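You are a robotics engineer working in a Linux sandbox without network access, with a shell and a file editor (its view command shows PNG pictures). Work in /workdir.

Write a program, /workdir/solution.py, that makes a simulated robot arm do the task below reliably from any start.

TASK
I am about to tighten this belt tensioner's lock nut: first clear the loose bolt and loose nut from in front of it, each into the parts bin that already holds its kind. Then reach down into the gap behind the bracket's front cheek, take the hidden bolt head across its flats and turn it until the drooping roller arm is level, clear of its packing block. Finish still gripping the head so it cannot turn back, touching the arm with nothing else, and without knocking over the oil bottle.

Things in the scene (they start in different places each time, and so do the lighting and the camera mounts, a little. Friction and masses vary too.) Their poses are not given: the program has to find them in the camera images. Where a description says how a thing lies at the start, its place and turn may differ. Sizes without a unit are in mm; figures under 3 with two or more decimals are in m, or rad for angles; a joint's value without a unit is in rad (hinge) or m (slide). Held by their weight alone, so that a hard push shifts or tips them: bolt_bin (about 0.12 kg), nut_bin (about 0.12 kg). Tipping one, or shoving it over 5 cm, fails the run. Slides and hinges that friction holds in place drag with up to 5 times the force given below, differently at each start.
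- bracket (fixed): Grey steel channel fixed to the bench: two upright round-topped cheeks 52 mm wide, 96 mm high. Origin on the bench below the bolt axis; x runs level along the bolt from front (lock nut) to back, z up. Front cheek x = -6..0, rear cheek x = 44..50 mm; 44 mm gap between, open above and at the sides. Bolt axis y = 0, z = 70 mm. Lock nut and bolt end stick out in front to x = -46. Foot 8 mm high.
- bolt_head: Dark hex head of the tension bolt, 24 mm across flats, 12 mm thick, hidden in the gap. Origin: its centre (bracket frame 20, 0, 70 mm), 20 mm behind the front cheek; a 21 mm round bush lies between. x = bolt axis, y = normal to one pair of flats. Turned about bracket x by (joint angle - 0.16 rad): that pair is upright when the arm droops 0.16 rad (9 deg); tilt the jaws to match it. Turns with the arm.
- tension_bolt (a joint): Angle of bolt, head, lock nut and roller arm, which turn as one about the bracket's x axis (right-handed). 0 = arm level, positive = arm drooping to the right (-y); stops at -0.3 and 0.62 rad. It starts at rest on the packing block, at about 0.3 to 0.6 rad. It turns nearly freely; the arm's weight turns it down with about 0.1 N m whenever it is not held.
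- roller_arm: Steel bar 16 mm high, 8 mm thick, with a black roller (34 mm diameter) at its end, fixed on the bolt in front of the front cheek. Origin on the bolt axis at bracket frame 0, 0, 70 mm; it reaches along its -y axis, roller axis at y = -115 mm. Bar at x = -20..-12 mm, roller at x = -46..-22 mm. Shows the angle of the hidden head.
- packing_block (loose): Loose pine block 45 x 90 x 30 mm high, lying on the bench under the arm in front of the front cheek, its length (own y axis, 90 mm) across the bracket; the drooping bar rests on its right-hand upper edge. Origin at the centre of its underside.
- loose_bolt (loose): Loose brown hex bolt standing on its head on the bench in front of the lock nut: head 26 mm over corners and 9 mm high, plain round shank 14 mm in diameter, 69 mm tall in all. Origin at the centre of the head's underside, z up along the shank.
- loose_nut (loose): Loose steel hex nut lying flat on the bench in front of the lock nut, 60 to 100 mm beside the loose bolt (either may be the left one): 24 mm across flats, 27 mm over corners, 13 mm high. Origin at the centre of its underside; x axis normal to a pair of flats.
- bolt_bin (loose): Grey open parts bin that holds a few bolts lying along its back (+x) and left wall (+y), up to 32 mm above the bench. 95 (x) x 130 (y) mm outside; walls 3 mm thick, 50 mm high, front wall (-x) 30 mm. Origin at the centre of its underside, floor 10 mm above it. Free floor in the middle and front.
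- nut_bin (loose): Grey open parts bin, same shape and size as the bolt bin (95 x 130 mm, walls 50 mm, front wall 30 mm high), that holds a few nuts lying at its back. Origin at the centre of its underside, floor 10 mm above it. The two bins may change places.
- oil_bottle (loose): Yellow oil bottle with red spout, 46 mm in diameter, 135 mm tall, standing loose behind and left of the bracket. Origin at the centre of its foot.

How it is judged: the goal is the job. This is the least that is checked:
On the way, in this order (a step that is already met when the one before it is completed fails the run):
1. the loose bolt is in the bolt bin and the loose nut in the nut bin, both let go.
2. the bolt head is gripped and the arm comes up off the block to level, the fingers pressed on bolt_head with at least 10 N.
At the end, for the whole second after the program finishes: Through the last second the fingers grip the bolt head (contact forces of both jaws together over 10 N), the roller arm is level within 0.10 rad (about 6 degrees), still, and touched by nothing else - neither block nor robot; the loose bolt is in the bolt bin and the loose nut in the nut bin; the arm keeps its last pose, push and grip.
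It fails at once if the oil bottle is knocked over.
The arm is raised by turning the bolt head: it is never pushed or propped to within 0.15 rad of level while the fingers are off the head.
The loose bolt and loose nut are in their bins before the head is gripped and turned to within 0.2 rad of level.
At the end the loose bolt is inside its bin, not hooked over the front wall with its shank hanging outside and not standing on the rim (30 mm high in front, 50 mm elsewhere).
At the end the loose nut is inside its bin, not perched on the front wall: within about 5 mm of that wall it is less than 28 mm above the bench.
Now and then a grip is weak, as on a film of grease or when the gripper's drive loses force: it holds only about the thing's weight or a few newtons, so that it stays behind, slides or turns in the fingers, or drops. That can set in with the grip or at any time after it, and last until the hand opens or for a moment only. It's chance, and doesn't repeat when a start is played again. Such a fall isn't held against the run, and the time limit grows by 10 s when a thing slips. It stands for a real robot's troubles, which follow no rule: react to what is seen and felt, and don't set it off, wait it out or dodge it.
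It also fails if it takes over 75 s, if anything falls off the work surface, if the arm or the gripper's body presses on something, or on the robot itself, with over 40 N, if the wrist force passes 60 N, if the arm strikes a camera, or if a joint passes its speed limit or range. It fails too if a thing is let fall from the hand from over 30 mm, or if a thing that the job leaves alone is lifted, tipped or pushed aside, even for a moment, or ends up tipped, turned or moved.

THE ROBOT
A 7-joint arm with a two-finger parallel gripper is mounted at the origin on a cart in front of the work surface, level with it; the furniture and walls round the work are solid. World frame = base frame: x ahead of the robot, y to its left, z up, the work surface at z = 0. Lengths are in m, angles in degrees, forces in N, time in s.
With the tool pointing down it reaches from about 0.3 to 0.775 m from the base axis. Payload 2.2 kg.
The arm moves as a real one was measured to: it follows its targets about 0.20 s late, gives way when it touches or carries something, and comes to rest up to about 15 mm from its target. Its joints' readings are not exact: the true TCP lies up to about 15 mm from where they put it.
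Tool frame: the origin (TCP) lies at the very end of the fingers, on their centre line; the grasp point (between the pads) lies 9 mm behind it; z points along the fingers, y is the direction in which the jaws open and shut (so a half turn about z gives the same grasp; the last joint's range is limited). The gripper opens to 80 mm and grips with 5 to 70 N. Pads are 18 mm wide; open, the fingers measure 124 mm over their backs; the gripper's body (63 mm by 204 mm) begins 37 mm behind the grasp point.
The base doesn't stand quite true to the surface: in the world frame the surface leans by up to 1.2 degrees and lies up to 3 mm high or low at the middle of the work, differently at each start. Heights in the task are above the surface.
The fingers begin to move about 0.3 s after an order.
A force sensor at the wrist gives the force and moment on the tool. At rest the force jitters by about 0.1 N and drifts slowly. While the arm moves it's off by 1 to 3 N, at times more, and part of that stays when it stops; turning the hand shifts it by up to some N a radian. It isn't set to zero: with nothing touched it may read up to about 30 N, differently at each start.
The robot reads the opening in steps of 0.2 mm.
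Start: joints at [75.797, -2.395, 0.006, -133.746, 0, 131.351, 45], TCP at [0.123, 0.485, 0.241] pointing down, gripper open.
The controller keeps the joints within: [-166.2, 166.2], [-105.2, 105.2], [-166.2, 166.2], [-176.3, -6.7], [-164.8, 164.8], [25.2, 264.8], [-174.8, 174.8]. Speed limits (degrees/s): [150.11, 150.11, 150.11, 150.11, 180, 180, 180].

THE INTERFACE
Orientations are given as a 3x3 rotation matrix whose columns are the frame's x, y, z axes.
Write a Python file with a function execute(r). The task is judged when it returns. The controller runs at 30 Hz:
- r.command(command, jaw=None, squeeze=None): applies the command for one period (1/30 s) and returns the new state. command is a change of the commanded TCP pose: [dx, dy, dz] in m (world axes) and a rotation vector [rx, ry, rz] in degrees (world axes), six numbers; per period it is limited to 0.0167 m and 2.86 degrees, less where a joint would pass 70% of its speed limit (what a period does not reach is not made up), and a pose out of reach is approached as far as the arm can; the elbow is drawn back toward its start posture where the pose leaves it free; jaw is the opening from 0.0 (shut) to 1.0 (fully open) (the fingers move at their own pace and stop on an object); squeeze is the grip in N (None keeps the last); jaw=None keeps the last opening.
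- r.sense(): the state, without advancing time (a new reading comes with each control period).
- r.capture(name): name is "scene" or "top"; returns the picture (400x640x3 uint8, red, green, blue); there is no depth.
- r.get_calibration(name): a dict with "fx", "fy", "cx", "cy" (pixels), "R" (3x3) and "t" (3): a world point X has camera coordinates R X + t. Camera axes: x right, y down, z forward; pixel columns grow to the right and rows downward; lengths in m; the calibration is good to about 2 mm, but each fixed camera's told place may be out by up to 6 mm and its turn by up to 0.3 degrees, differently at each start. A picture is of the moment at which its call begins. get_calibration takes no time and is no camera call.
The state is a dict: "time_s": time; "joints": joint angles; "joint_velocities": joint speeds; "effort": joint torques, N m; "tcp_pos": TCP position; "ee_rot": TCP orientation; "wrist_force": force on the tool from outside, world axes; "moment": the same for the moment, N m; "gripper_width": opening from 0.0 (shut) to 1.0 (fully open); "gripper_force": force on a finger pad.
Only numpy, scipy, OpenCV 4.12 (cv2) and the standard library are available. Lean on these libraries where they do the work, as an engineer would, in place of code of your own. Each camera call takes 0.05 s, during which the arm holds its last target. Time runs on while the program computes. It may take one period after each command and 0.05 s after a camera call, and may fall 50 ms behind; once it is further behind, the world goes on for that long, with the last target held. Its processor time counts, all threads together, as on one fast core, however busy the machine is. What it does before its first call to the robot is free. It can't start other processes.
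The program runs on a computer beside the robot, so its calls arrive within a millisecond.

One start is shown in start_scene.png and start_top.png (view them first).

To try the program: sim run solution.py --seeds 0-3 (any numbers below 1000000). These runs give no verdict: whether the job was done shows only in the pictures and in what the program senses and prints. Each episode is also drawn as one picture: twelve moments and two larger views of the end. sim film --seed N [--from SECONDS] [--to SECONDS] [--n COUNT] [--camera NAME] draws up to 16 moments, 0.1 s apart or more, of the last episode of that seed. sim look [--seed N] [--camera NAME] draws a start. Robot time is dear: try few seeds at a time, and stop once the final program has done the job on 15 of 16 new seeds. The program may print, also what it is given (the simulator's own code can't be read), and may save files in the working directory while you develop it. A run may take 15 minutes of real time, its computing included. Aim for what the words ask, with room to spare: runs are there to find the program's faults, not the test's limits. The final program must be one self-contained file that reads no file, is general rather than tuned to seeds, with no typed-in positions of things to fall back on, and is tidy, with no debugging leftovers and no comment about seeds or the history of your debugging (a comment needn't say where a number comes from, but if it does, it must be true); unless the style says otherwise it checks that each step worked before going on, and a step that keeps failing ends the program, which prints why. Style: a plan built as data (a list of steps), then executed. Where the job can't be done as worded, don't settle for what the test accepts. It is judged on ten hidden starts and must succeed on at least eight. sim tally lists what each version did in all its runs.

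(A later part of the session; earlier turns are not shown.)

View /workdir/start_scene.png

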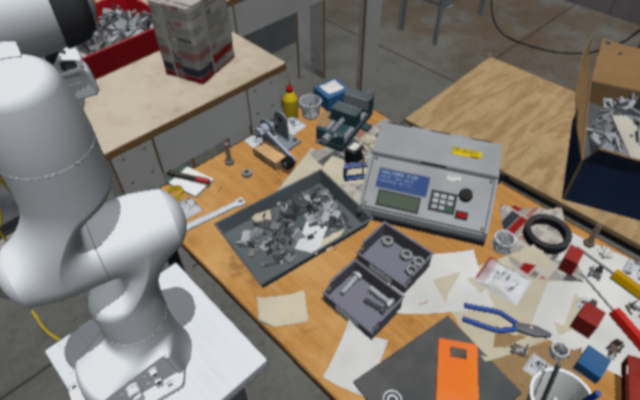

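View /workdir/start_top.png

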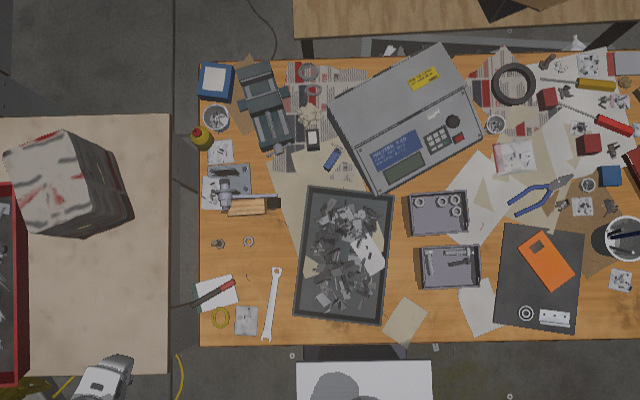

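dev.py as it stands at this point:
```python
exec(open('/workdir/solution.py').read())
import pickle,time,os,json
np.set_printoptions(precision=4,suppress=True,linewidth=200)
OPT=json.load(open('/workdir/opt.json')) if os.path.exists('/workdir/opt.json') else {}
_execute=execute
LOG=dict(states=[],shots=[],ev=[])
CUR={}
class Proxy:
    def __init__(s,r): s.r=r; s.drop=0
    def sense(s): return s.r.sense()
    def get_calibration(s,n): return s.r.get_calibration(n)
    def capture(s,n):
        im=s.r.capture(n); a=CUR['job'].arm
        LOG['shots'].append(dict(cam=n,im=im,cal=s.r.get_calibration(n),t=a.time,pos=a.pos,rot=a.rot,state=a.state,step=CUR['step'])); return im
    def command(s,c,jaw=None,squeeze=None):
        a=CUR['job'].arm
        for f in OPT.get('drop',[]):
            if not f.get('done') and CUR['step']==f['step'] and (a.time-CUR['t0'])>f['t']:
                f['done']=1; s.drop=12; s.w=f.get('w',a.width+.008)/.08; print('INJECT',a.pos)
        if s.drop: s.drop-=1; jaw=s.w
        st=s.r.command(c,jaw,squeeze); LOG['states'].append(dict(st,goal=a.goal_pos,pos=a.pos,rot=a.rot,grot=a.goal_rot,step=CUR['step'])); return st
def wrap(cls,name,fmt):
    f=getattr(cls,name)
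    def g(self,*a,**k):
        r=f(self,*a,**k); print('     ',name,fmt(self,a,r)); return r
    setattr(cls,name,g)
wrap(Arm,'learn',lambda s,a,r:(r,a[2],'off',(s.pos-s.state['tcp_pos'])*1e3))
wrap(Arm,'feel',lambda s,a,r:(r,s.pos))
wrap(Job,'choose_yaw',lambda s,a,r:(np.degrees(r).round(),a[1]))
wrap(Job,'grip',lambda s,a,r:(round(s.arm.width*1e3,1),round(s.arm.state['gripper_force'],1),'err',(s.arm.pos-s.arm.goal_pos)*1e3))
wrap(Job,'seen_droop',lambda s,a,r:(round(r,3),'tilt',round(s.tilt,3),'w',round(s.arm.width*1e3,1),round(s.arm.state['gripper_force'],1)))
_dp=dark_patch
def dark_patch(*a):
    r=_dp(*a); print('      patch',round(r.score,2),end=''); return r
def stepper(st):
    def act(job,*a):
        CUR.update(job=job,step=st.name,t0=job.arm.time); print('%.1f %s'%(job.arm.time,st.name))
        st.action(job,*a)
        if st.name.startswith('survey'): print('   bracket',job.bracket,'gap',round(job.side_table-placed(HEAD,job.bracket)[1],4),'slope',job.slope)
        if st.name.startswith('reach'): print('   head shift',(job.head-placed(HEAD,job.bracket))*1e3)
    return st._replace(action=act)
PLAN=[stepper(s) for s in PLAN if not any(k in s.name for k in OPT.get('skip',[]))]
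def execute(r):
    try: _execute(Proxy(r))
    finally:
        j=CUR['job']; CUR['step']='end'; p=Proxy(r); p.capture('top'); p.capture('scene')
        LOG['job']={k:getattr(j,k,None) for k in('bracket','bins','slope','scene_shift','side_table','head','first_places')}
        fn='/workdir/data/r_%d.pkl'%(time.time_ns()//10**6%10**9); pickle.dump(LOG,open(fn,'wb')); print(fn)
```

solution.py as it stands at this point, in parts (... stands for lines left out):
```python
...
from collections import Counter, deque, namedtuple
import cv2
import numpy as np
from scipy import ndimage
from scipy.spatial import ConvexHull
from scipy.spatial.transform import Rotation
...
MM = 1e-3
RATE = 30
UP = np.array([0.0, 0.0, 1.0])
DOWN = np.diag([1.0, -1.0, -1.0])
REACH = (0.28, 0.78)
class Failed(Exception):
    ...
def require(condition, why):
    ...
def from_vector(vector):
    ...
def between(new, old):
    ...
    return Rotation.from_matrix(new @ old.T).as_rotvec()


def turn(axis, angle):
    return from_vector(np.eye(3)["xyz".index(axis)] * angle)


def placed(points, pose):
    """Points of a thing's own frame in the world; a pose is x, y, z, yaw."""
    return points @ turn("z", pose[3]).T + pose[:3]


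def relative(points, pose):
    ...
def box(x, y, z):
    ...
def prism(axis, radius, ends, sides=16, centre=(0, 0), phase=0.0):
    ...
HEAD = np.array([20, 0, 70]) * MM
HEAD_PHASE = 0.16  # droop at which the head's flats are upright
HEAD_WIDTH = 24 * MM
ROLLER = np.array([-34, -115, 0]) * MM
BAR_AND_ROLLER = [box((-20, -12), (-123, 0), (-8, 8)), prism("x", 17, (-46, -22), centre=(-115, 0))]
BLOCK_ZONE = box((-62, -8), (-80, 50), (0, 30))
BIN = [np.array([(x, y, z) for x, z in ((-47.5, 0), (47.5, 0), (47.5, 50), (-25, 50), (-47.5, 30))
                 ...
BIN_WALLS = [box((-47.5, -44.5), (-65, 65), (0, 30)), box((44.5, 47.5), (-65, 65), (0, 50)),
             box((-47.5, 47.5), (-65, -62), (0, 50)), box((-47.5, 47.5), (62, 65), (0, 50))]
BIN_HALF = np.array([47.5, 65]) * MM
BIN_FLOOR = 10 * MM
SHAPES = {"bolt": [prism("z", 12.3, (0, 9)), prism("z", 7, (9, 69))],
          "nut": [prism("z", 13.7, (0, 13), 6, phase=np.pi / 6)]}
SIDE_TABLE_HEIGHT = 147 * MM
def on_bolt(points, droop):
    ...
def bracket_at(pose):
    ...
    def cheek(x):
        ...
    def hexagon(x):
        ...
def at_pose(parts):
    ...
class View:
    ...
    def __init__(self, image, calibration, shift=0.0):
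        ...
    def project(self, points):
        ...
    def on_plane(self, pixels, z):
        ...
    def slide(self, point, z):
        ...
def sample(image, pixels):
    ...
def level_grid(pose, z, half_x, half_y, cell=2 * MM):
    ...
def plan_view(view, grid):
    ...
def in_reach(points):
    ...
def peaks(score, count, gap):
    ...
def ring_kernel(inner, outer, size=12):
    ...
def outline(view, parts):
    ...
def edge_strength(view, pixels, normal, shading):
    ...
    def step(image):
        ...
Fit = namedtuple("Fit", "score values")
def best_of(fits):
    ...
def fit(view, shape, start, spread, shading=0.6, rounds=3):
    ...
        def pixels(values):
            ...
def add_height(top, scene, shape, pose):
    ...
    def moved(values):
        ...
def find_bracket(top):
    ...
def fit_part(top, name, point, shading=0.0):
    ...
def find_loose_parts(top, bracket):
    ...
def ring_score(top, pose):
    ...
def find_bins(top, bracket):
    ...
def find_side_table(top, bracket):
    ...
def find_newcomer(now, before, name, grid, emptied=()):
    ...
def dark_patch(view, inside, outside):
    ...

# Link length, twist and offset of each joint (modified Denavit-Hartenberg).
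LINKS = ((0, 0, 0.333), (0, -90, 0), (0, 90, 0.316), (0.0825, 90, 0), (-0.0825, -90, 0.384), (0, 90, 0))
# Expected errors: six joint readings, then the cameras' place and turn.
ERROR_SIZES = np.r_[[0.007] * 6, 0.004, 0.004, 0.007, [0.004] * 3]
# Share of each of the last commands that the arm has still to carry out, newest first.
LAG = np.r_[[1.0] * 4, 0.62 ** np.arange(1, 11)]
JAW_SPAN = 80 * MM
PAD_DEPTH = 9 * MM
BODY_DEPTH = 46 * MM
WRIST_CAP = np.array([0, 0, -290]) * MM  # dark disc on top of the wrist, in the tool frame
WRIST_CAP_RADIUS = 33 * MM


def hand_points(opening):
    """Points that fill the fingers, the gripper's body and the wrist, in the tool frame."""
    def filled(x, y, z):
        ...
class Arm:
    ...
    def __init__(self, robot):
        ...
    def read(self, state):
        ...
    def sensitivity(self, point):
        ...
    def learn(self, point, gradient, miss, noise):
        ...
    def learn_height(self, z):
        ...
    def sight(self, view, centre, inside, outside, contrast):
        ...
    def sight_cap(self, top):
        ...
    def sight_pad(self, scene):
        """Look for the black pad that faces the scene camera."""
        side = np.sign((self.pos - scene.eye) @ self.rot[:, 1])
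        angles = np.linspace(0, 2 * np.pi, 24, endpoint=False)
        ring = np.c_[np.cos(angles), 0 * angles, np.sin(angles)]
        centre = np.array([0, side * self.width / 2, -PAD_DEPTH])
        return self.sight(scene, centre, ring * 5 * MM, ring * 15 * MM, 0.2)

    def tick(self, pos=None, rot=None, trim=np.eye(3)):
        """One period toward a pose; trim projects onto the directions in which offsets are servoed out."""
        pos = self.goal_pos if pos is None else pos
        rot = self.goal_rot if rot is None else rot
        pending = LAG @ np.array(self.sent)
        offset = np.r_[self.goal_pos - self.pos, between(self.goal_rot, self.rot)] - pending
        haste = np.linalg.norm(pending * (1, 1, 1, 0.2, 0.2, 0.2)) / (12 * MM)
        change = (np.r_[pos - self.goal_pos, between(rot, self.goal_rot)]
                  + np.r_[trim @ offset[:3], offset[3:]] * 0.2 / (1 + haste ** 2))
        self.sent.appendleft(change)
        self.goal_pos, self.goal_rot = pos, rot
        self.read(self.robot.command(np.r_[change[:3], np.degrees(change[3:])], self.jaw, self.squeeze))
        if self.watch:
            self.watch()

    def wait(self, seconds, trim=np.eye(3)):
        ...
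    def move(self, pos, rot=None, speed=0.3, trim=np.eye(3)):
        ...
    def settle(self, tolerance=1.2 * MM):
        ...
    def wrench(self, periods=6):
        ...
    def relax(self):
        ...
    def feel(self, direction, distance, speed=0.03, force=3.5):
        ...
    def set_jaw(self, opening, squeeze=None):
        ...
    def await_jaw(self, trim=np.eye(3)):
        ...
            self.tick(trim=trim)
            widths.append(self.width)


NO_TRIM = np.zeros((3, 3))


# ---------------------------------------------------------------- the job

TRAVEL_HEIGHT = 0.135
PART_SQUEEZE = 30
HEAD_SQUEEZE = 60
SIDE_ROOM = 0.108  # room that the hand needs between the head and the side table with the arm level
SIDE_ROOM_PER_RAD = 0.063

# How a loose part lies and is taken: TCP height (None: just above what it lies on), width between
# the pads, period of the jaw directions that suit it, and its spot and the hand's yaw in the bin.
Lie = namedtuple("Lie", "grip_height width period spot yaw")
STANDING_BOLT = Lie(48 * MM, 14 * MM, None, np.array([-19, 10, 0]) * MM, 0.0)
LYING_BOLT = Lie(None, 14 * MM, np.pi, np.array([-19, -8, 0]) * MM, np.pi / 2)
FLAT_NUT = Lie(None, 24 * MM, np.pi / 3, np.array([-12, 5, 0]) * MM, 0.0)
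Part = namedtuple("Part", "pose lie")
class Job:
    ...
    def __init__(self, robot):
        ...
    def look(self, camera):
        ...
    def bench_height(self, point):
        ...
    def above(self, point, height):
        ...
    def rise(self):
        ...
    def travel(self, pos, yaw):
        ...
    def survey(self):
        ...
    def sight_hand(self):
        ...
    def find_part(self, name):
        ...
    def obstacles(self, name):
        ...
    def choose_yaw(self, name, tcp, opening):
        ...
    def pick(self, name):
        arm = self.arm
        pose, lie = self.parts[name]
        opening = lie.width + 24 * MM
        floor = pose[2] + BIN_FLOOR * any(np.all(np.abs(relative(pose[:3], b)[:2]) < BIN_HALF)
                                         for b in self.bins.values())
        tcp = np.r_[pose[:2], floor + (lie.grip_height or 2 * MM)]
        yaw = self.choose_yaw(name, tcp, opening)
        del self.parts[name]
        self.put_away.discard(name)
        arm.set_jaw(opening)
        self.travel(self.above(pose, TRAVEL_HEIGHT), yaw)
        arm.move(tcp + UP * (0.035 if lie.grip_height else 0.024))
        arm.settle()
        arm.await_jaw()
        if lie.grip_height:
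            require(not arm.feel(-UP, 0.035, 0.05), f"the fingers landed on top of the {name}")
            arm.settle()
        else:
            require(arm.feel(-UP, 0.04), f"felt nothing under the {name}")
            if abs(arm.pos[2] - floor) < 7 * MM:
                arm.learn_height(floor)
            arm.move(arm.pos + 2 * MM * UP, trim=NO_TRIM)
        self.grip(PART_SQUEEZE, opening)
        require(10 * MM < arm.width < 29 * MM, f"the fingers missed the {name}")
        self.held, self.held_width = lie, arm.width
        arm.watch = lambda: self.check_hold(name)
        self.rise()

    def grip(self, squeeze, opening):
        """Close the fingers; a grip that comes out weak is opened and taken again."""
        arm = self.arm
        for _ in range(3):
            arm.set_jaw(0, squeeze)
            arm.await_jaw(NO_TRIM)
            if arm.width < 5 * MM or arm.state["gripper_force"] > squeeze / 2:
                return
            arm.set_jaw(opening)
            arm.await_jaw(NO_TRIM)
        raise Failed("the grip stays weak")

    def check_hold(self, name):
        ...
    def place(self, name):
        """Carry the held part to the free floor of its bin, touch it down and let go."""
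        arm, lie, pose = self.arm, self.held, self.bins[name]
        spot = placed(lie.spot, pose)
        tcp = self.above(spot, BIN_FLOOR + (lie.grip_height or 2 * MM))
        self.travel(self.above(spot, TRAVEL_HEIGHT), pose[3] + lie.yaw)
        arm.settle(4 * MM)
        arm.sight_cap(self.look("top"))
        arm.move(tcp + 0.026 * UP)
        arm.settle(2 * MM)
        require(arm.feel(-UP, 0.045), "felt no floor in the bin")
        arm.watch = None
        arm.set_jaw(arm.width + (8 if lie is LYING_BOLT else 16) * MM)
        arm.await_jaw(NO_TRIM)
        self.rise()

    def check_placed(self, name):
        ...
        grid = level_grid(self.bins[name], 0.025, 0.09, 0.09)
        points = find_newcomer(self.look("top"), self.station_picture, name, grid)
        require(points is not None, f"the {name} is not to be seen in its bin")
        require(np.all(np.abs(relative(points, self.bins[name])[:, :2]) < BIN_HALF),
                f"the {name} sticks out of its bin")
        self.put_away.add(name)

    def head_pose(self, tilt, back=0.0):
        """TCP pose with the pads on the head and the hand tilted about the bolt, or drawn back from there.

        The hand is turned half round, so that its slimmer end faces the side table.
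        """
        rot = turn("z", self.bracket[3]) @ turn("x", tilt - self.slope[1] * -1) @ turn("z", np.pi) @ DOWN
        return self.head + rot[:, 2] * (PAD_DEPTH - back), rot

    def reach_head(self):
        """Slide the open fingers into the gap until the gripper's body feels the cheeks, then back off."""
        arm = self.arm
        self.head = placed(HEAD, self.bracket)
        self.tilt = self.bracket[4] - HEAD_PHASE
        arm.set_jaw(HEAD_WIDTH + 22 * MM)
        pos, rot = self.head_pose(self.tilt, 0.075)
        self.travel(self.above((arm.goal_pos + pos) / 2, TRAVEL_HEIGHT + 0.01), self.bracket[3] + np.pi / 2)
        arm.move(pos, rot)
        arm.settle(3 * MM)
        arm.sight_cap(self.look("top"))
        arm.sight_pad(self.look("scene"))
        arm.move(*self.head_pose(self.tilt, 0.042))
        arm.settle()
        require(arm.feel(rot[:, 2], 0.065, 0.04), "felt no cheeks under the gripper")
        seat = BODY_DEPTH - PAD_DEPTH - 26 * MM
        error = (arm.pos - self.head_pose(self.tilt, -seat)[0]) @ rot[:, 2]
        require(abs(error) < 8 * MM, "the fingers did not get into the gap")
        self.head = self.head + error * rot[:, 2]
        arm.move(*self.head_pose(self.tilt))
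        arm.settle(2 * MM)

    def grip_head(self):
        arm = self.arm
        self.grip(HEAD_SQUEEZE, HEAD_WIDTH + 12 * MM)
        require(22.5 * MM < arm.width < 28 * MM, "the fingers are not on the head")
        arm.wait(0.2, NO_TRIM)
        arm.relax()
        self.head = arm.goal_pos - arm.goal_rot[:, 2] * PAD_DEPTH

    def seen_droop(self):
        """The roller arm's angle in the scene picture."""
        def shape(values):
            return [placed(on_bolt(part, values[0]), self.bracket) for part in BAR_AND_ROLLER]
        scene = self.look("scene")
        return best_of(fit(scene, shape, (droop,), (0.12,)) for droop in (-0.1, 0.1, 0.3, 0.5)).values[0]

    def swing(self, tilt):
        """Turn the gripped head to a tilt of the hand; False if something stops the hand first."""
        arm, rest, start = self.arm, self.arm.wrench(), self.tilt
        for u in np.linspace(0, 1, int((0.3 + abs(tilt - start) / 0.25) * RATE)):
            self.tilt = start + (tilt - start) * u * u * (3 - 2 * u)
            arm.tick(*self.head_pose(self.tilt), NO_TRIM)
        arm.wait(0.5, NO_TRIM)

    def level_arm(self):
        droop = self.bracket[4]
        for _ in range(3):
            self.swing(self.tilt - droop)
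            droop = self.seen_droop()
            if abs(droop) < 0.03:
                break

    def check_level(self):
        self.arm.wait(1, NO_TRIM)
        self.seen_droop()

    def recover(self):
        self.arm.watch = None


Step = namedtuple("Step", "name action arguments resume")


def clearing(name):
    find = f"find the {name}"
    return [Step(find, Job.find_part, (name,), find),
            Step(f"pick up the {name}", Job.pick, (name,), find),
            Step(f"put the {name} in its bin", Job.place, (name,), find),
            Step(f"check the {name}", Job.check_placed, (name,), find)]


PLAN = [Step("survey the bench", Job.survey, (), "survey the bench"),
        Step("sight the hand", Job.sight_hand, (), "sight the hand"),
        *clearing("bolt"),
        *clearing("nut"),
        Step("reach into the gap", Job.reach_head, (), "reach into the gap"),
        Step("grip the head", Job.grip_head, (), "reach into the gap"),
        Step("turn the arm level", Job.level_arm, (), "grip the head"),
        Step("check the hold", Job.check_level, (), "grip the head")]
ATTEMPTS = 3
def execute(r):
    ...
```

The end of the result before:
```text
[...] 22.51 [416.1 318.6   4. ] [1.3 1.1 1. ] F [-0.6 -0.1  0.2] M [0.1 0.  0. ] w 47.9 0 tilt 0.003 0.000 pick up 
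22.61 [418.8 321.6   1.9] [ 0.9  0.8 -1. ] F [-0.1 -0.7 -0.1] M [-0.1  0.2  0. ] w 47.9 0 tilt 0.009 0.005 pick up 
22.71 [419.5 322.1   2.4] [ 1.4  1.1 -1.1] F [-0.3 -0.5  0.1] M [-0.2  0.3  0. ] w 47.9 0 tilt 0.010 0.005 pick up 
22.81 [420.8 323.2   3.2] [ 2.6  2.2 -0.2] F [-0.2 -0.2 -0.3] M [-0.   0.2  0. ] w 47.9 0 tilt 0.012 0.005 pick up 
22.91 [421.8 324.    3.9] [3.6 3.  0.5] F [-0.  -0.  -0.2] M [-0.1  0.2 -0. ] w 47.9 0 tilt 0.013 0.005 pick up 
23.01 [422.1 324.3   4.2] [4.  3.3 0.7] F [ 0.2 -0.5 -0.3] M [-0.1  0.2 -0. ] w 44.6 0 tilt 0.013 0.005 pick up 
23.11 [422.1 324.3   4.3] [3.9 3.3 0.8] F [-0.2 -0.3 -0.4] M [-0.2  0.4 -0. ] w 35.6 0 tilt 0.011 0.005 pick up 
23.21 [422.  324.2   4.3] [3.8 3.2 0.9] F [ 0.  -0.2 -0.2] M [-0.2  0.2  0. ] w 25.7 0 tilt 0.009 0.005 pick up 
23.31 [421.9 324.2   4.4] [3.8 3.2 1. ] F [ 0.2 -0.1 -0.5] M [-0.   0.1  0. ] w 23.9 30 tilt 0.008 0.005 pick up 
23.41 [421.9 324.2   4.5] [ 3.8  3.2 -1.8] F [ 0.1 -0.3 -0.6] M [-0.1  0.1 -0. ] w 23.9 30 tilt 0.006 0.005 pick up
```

```bash
cd /workdir; python3 - <<'E'
s=open('solution.py').read()
a=s.index("    def tick(self"); b=s.index("# ---------------------------------------------------------------- the job")
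s=s[:a]+'''    def pending(self):
        """The part of the commands sent that the arm has still to carry out."""
        return LAG @ np.array(self.sent)

    def tick(self, pos=None, rot=None, trim=TRIM_ALL):
        """One period toward a pose; trim selects the directions in which offsets are servoed out."""
        pos = self.goal_pos if pos is None else pos
        rot = self.goal_rot if rot is None else rot
        pending = self.pending()
        offset = np.r_[self.goal_pos - self.pos, between(self.goal_rot, self.rot)] - pending
        haste = np.linalg.norm(pending * (1, 1, 1, 0.2, 0.2, 0.2)) / (12 * MM)
        change = np.r_[pos - self.goal_pos, between(rot, self.goal_rot)] + trim @ offset * 0.2 / (1 + haste ** 2)
        self.sent.appendleft(change)
        self.goal_pos, self.goal_rot = pos, rot
        self.read(self.robot.command(np.r_[change[:3], np.degrees(change[3:])], self.jaw, self.squeeze))
        if self.watch:
            self.watch()

    def wait(self, seconds, trim=TRIM_ALL):
        for _ in range(round(seconds * RATE)):
            self.tick(trim=trim)

    def wrench(self, periods=6):
        return np.mean(list(self.wrenches)[-periods:], 0)

    def move(self, pos, rot=None, speed=0.3):
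        """Smooth straight move at a mean speed; it stops if the hand runs into something."""
        start_pos, start_rot, rest = self.goal_pos, self.goal_rot, self.wrench()
        swing = np.zeros(3) if rot is None else between(rot, start_rot)
        length = np.linalg.norm(pos - start_pos)
        seconds = max(length / speed, np.linalg.norm(swing) / 0.9, 2.2 * np.sqrt(length), 0.15)
        for u in np.linspace(0, 1, int(seconds * RATE) + 1)[1:]:
            self.tick(start_pos + eased(u) * (pos - start_pos), from_vector(eased(u) * swing) @ start_rot)
            if np.linalg.norm((self.wrench(2) - rest)[:3]) > 20:
                self.halt()
                raise Failed("the hand ran into something")

    def settle(self, tolerance):
        """Wait until the TCP rests at its goal."""
        calm = 0
        for _ in range(2 * RATE):
            self.tick()
            close = (np.linalg.norm(self.goal_pos - self.pos) < tolerance
                     and np.linalg.norm(between(self.goal_rot, self.rot)) < 10 * tolerance)
            calm = calm + 1 if close else 0
            if calm >= 3:
                return
        require(np.linalg.norm(self.goal_pos - self.pos) < 3 * tolerance, "the arm does not reach its goal")

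    def halt(self):
        """Take back what the arm has still to carry out, so that it stays where it is."""
        pending = self.pending()
        periods = int(np.linalg.norm(pending * (1, 1, 1, 0.3, 0.3, 0.3)) / (12 * MM)) + 1
        for _ in range(periods):
            self.tick(self.goal_pos - pending[:3] / periods,
                      from_vector(-pending[3:] / periods) @ self.goal_rot, TRIM_NONE)
        self.wait(0.2, TRIM_NONE)
        self.goal_pos = self.pos

    def advance(self, target, beyond=0.0):
        """Go along the fingers to a target, or beyond it, and stop on contact; True if there was any.

        The move slows to a creep but never stops or turns back on the way, because joints that
        stick would pull the hand off its line.
        """
        direction, rest, speed = self.goal_rot[:, 2], self.wrench(), 0.0
        trim = TRIM_ALL - np.outer(*[np.r_[direction, 0, 0, 0]] * 2)
        for _ in range(8 * RATE):
            left = (target - self.pos - self.pending()[:3]) @ direction
            if left < -beyond:
                self.wait(0.3, trim)
                self.goal_pos = self.pos
                return False
            speed = min(speed + 0.015, np.clip(3 * (left - 0.02), CREEP, 0.12))
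            aside = trim[:3, :3] @ (target - self.goal_pos)
            self.tick(self.goal_pos + direction * speed / RATE + 0.25 * aside, trim=trim)
            if (rest - self.wrench(2))[:3] @ direction > 2.5 + 30 * speed:
                self.halt()
                return True
        raise Failed("the arm does not advance")

    def set_jaw(self, opening, squeeze=None):
        self.jaw, self.squeeze = opening / JAW_SPAN, squeeze
        self.jaw_due = self.time + 0.45

    def await_jaw(self, trim=TRIM_NONE):
        """Wait until the fingers have stopped."""
        widths = deque([self.width + 1], 4)
        while self.time < self.jaw_due + 2 and (self.time < self.jaw_due or np.ptp(widths) > 0.3 * MM):
            self.tick(trim=trim)
            widths.append(self.width)


'''+s[b:]
s=s.replace('''JAW_SPAN = 80 * MM
''','''TRIM_ALL, TRIM_TURN, TRIM_NONE = np.eye(6), np.diag([0, 0, 0, 1, 1, 1]), np.zeros((6, 6))
CREEP = 0.025
JAW_SPAN = 80 * MM
''').replace("BODY_DEPTH = 46 * MM\n","")
s=s.replace('''def placed(points''','''def eased(u):
    return u * u * (3 - 2 * u)


def placed(points''')
a=s.index("        arm.move(tcp + UP * (0.035"); b=s.index("        self.grip(PART_SQUEEZE")
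s=s[:a]+'''        arm.settle(5 * MM)
        if lie.grip_height:
            require(not arm.advance(tcp), f"the fingers landed on top of the {name}")
        else:
            require(arm.advance(tcp, 0.02), f"felt nothing under the {name}")
            if abs(arm.pos[2] - floor) < 9 * MM:
                arm.learn_height(floor)
'''+s[b:]
s=s.replace("floor + (lie.grip_height or 2 * MM)]","floor + lie.grip_height]").replace("BIN_FLOOR + (lie.grip_height or 2 * MM)","BIN_FLOOR + lie.grip_height")
s=s.replace("Lie(None,","Lie(0.0,").replace("(None: just above what it lies on)","(nil: on what it lies on)")
s=s.replace('''        arm.move(tcp + 0.026 * UP)
        arm.settle(2 * MM)
        require(arm.feel(-UP, 0.045), "felt no floor in the bin")
''','''        require(arm.advance(tcp, 0.02), "felt no floor in the bin")
''').replace("await_jaw(NO_TRIM)","await_jaw()")
a=s.index("    def head_pose"); b=s.index("Step = namedtuple")
s=s[:a]+'''    def head_pose(self, tilt, back=0.0):
        """TCP pose with the pads on the head and the hand tilted about the bolt, or drawn back from there.

        The hand is turned half round, so that its slimmer end faces the side table.
        """
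        rot = turn("z", self.bracket[3]) @ turn("x", tilt) @ turn("z", np.pi) @ DOWN
        return self.head + rot[:, 2] * (PAD_DEPTH - back), rot

    def hover_over_head(self):
        """Bring the hand above the gap, tilted to match the head's flats, and sight it again there."""
        arm = self.arm
        self.head = placed(HEAD, self.bracket)
        self.skew = np.clip((SIDE_ROOM - self.side_table + self.head[1]) / SIDE_ROOM_PER_RAD, 0, 0.22)
        self.tilt = self.bracket[4] - HEAD_PHASE + self.skew
        pos, rot = self.head_pose(self.tilt, 0.08)
        arm.set_jaw(JAW_SPAN)
        if np.linalg.norm(between(rot, arm.goal_rot)) > np.pi / 2:
            self.travel(self.above((arm.goal_pos + pos) / 2, TRAVEL_HEIGHT + 0.01), self.bracket[3] + np.pi / 2)
        arm.move(pos, rot)
        arm.settle(3 * MM)
        arm.sight_cap(self.look("top"))
        arm.sight_pad(self.look("scene"))

    def enter_gap(self):
        arm = self.arm
        arm.set_jaw(HEAD_WIDTH + 22 * MM)
        require(not arm.advance(self.head_pose(self.tilt)[0]), "the fingers met something above the head")

    def grip_head(self):
        arm = self.arm
        self.grip(HEAD_SQUEEZE, HEAD_WIDTH + 12 * MM)
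        require(22.5 * MM < arm.width < 28 * MM, "the fingers are not on the head")
        arm.wait(0.2, TRIM_NONE)
        arm.goal_pos = arm.pos
        self.head = arm.goal_pos - arm.goal_rot[:, 2] * PAD_DEPTH

    def seen_droop(self):
        """The roller arm's angle to the bench, from the scene picture."""
        def shape(values):
            return [placed(on_bolt(part, values[0]), self.bracket) for part in BAR_AND_ROLLER]
        scene = self.look("scene")
        found = best_of(fit(scene, shape, (droop,), (0.12,)) for droop in (-0.1, 0.1, 0.3, 0.5))
        return found.values[0] - self.slope[1]

    def swing(self, tilt):
        """Turn the gripped head to a tilt of the hand; False if something stops the hand first."""
        arm, rest, start = self.arm, self.arm.wrench(), self.tilt
        for u in np.linspace(0, 1, int((0.3 + abs(tilt - start) / 0.25) * RATE)):
            self.tilt = start + (tilt - start) * eased(u)
            arm.tick(*self.head_pose(self.tilt), TRIM_TURN)
        arm.wait(0.5, TRIM_TURN)

    def level_arm(self):
        droop = self.bracket[4] - self.slope[1]
        for _ in range(3):
            self.swing(self.tilt - droop)
            droop = self.seen_droop()
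            if abs(droop) < 0.03:
                break

    def check_level(self):
        self.arm.wait(1, TRIM_NONE)
        self.seen_droop()

    def recover(self):
        self.arm.watch = None


'''+s[b:]
s=s.replace('''        Step("reach into the gap", Job.reach_head, (), "reach into the gap"),
''','''        Step("hover over the head", Job.hover_over_head, (), "hover over the head"),
        Step("reach into the gap", Job.enter_gap, (), "hover over the head"),
''')
open('solution.py','w').write(s)
s=open('dev.py').read()
s=s.replace("wrap(Arm,'feel',lambda s,a,r:(r,s.pos))","wrap(Arm,'advance',lambda s,a,r:(r,'off target',(s.pos-a[0])*1e3))\nwrap(Arm,'learn_height',lambda s,a,r:LOG['ev'].append((a[0],s.state)) or '')")
s=s.replace("if st.name.startswith('reach')","if st.name.startswith('grip the')").replace("*1e3)\n    return st","*1e3,'skew',job.skew)\n    return st")
open('dev.py','w').write(s)
E
sim run dev.py --seeds 4-6
```

```text
seed 4: ran (6.27 s, 0.3 s of it while the program computed)
  peaks (forces smoothed over 0.04 s; joint_speed as a share of its limit): {'wrist_N': 1.32, 'joint_speed': 0.18}
  printed:
    0.0 survey the bench
       bracket [0.56   0.2879 0.0063 0.0217 0.455 ] gap 0.1321 slope [-0.0014 -0.0056]
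    0.0 sight the hand
          patch 0.8      learn (True, array([1. , 2.5]), 'off', array([-4.02  , -1.2638, -1.8077]))
          patch 0.71      learn (False, array([-5.125,  1.5  ]), 'off', array([-4.02  , -1.2638, -1.8077]))
    4.0 s: 'sight the hand' failed: cannot see the finger pad
    4.0 sight the hand
          patch 0.8      learn (True, array([0., 0.]), 'off', array([-4.0195, -1.2576, -1.8085]))
          patch 0.71      learn (False, array([-4.875,  1.25 ]), 'off', array([-4.0195, -1.2576, -1.8085]))
    4.4 s: 'sight the hand' failed: cannot see the finger pad
    4.4 sight the hand
          patch 0.8      learn (True, array([0., 0.]), 'off', array([-4.0198, -1.2545, -1.808 ]))
          patch 0.71      learn (False, array([-5.  ,  1.25]), 'off', array([-4.0198, -1.2545, -1.808 ]))
    4.8 s: 'sight the hand' failed: cannot see the finger pad
    Giving up: the job is not done.
    /workdir/data/r_221254035.pkl
seed 5: ran (6.2 s, 0.33 s of it while the program computed)
  peaks (forces smoothed over 0.04 s; joint_speed as a share of its limit): {'wrist_N': 1.27, 'joint_speed': 0.18}
  printed:
    0.0 survey the bench
       bracket [0.5321 0.2906 0.0027 0.0096 0.4118] gap 0.1268 slope [0.0014 0.0067]
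    0.0 sight the hand
          patch 0.77      learn (True, array([1.75, 0.25]), 'off', array([-0.5421, -2.6744, -1.4744]))
          patch 0.86      learn (False, array([-5.125,  2.   ]), 'off', array([-0.5421, -2.6744, -1.4744]))
    4.0 s: 'sight the hand' failed: cannot see the finger pad
    4.0 sight the hand
          patch 0.75      learn (True, array([0.125, 0.   ]), 'off', array([-0.5448, -2.7732, -1.4822]))
          patch 0.86      learn (False, array([-5.375,  1.875]), 'off', array([-0.5448, -2.7732, -1.4822]))
    4.4 s: 'sight the hand' failed: cannot see the finger pad
    4.4 sight the hand
          patch 0.73      learn (True, array([0.125, 0.125]), 'off', array([-0.6091, -2.8352, -1.4946]))
          patch 0.86      learn (False, array([-5.125,  2.   ]), 'off', array([-0.6091, -2.8352, -1.4946]))
    4.7 s: 'sight the hand' failed: cannot see the finger pad
    Giving up: the job is not done.
    /workdir/data/r_221250835.pkl
seed 6: ran (46.76 s, 0.39 s of it while the program computed)
  peaks (forces smoothed over 0.04 s; joint_speed as a share of its limit): {'wrist_N': 10.36, 'joint_speed': 0.55}
  printed:
    0.0 survey the bench
       bracket [ 0.5413  0.2747  0.014  -0.0257  0.4912] gap 0.142 slope [-0.0011 -0.005 ]
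    0.0 sight the hand
          patch 0.72      learn (True, array([1.875, 0.75 ]), 'off', array([-1.2377, -2.8478, -1.6023]))
          patch 0.84      learn (True, array([-4.25 , -0.125]), 'off', array([-10.1391,  -2.2319,   3.5429]))
    3.8 find the bolt
    3.8 pick up the bolt
          choose_yaw (np.float64(-45.0), array([0.4098, 0.3099, 0.062 ]))
          advance (False, 'off target', array([-0.1057,  0.4483, -1.342 ]))
          grip (13.2, 30.0, 'err', array([ 0.436 ,  0.4569, -0.0194]))
    9.0 put the bolt in its bin
          patch 0.76      learn (True, array([-0.25,  1.  ]), 'off', array([-5.9399,  4.8767, -1.1635]))
          advance (True, 'off target', array([ -0.3633,   0.749 , -11.1722]))
    15.7 check the bolt
    17.9 find the nut
    17.9 pick up the nut
          choose_yaw (np.float64(-15.0), array([0.4252, 0.2415, 0.014 ]))
          advance (True, 'off target', array([ 0.2218, -0.1009, -0.9188]))
          learn (True, array([0.0009]), 'off', array([-11.6406,  -1.7597,   4.4647]))
          learn_height 
          grip (23.2, 30.1, 'err', array([1.1351, 1.1805, 0.1185]))
    23.4 put the nut in its bin
          patch 0.77      learn (True, array([0.25 , 0.125]), 'off', array([-6.3378,  4.5068,  0.9145]))
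          advance (True, 'off target', array([ 1.052 , -0.34  , -6.3306]))
    30.2 check the nut
    32.3 hover over the head
          patch 0.66      learn (True, array([0.375, 0.   ]), 'off', array([-10.3754,   2.1766,   2.983 ]))
          patch 0.51      learn (False, array([ 8.75 , -3.875]), 'off', array([-10.3754,   2.1766,   2.983 ]))
    36.0 reach into the gap
          advance (False, 'off target', array([ 0.0624,  0.4424, -0.994 ]))
    38.3 grip the head
          grip (23.5, 60.0, 'err', array([ 1.1537,  0.8955, -0.3249]))
       head shift [ 1.2183  1.3253 -1.3272] skew 0.0
    39.2 turn the arm level
          seen_droop (np.float64(-0.084), 'tilt', np.float64(-0.165), 'w', 23.5, 60.0)
          seen_droop (np.float64(0.065), 'tilt', np.float64(-0.081), 'w', 23.5, 60.0)
          seen_droop (np.float64(-0.053), 'tilt', np.float64(-0.146), 'w', 23.5, 60.0)
    44.3 check the hold
          seen_droop (np.float64(-0.07), 'tilt', np.float64(-0.146), 'w', 23.5, 60.0)
    Done.
    /workdir/data/r_221377924.pkl
seed 4 drawn, picture: /workdir/pics/film_28_4.png
seed 5 drawn, picture: /workdir/pics/film_28_5.png
seed 6 drawn, picture: /workdir/pics/film_28_6.png
3 run
```

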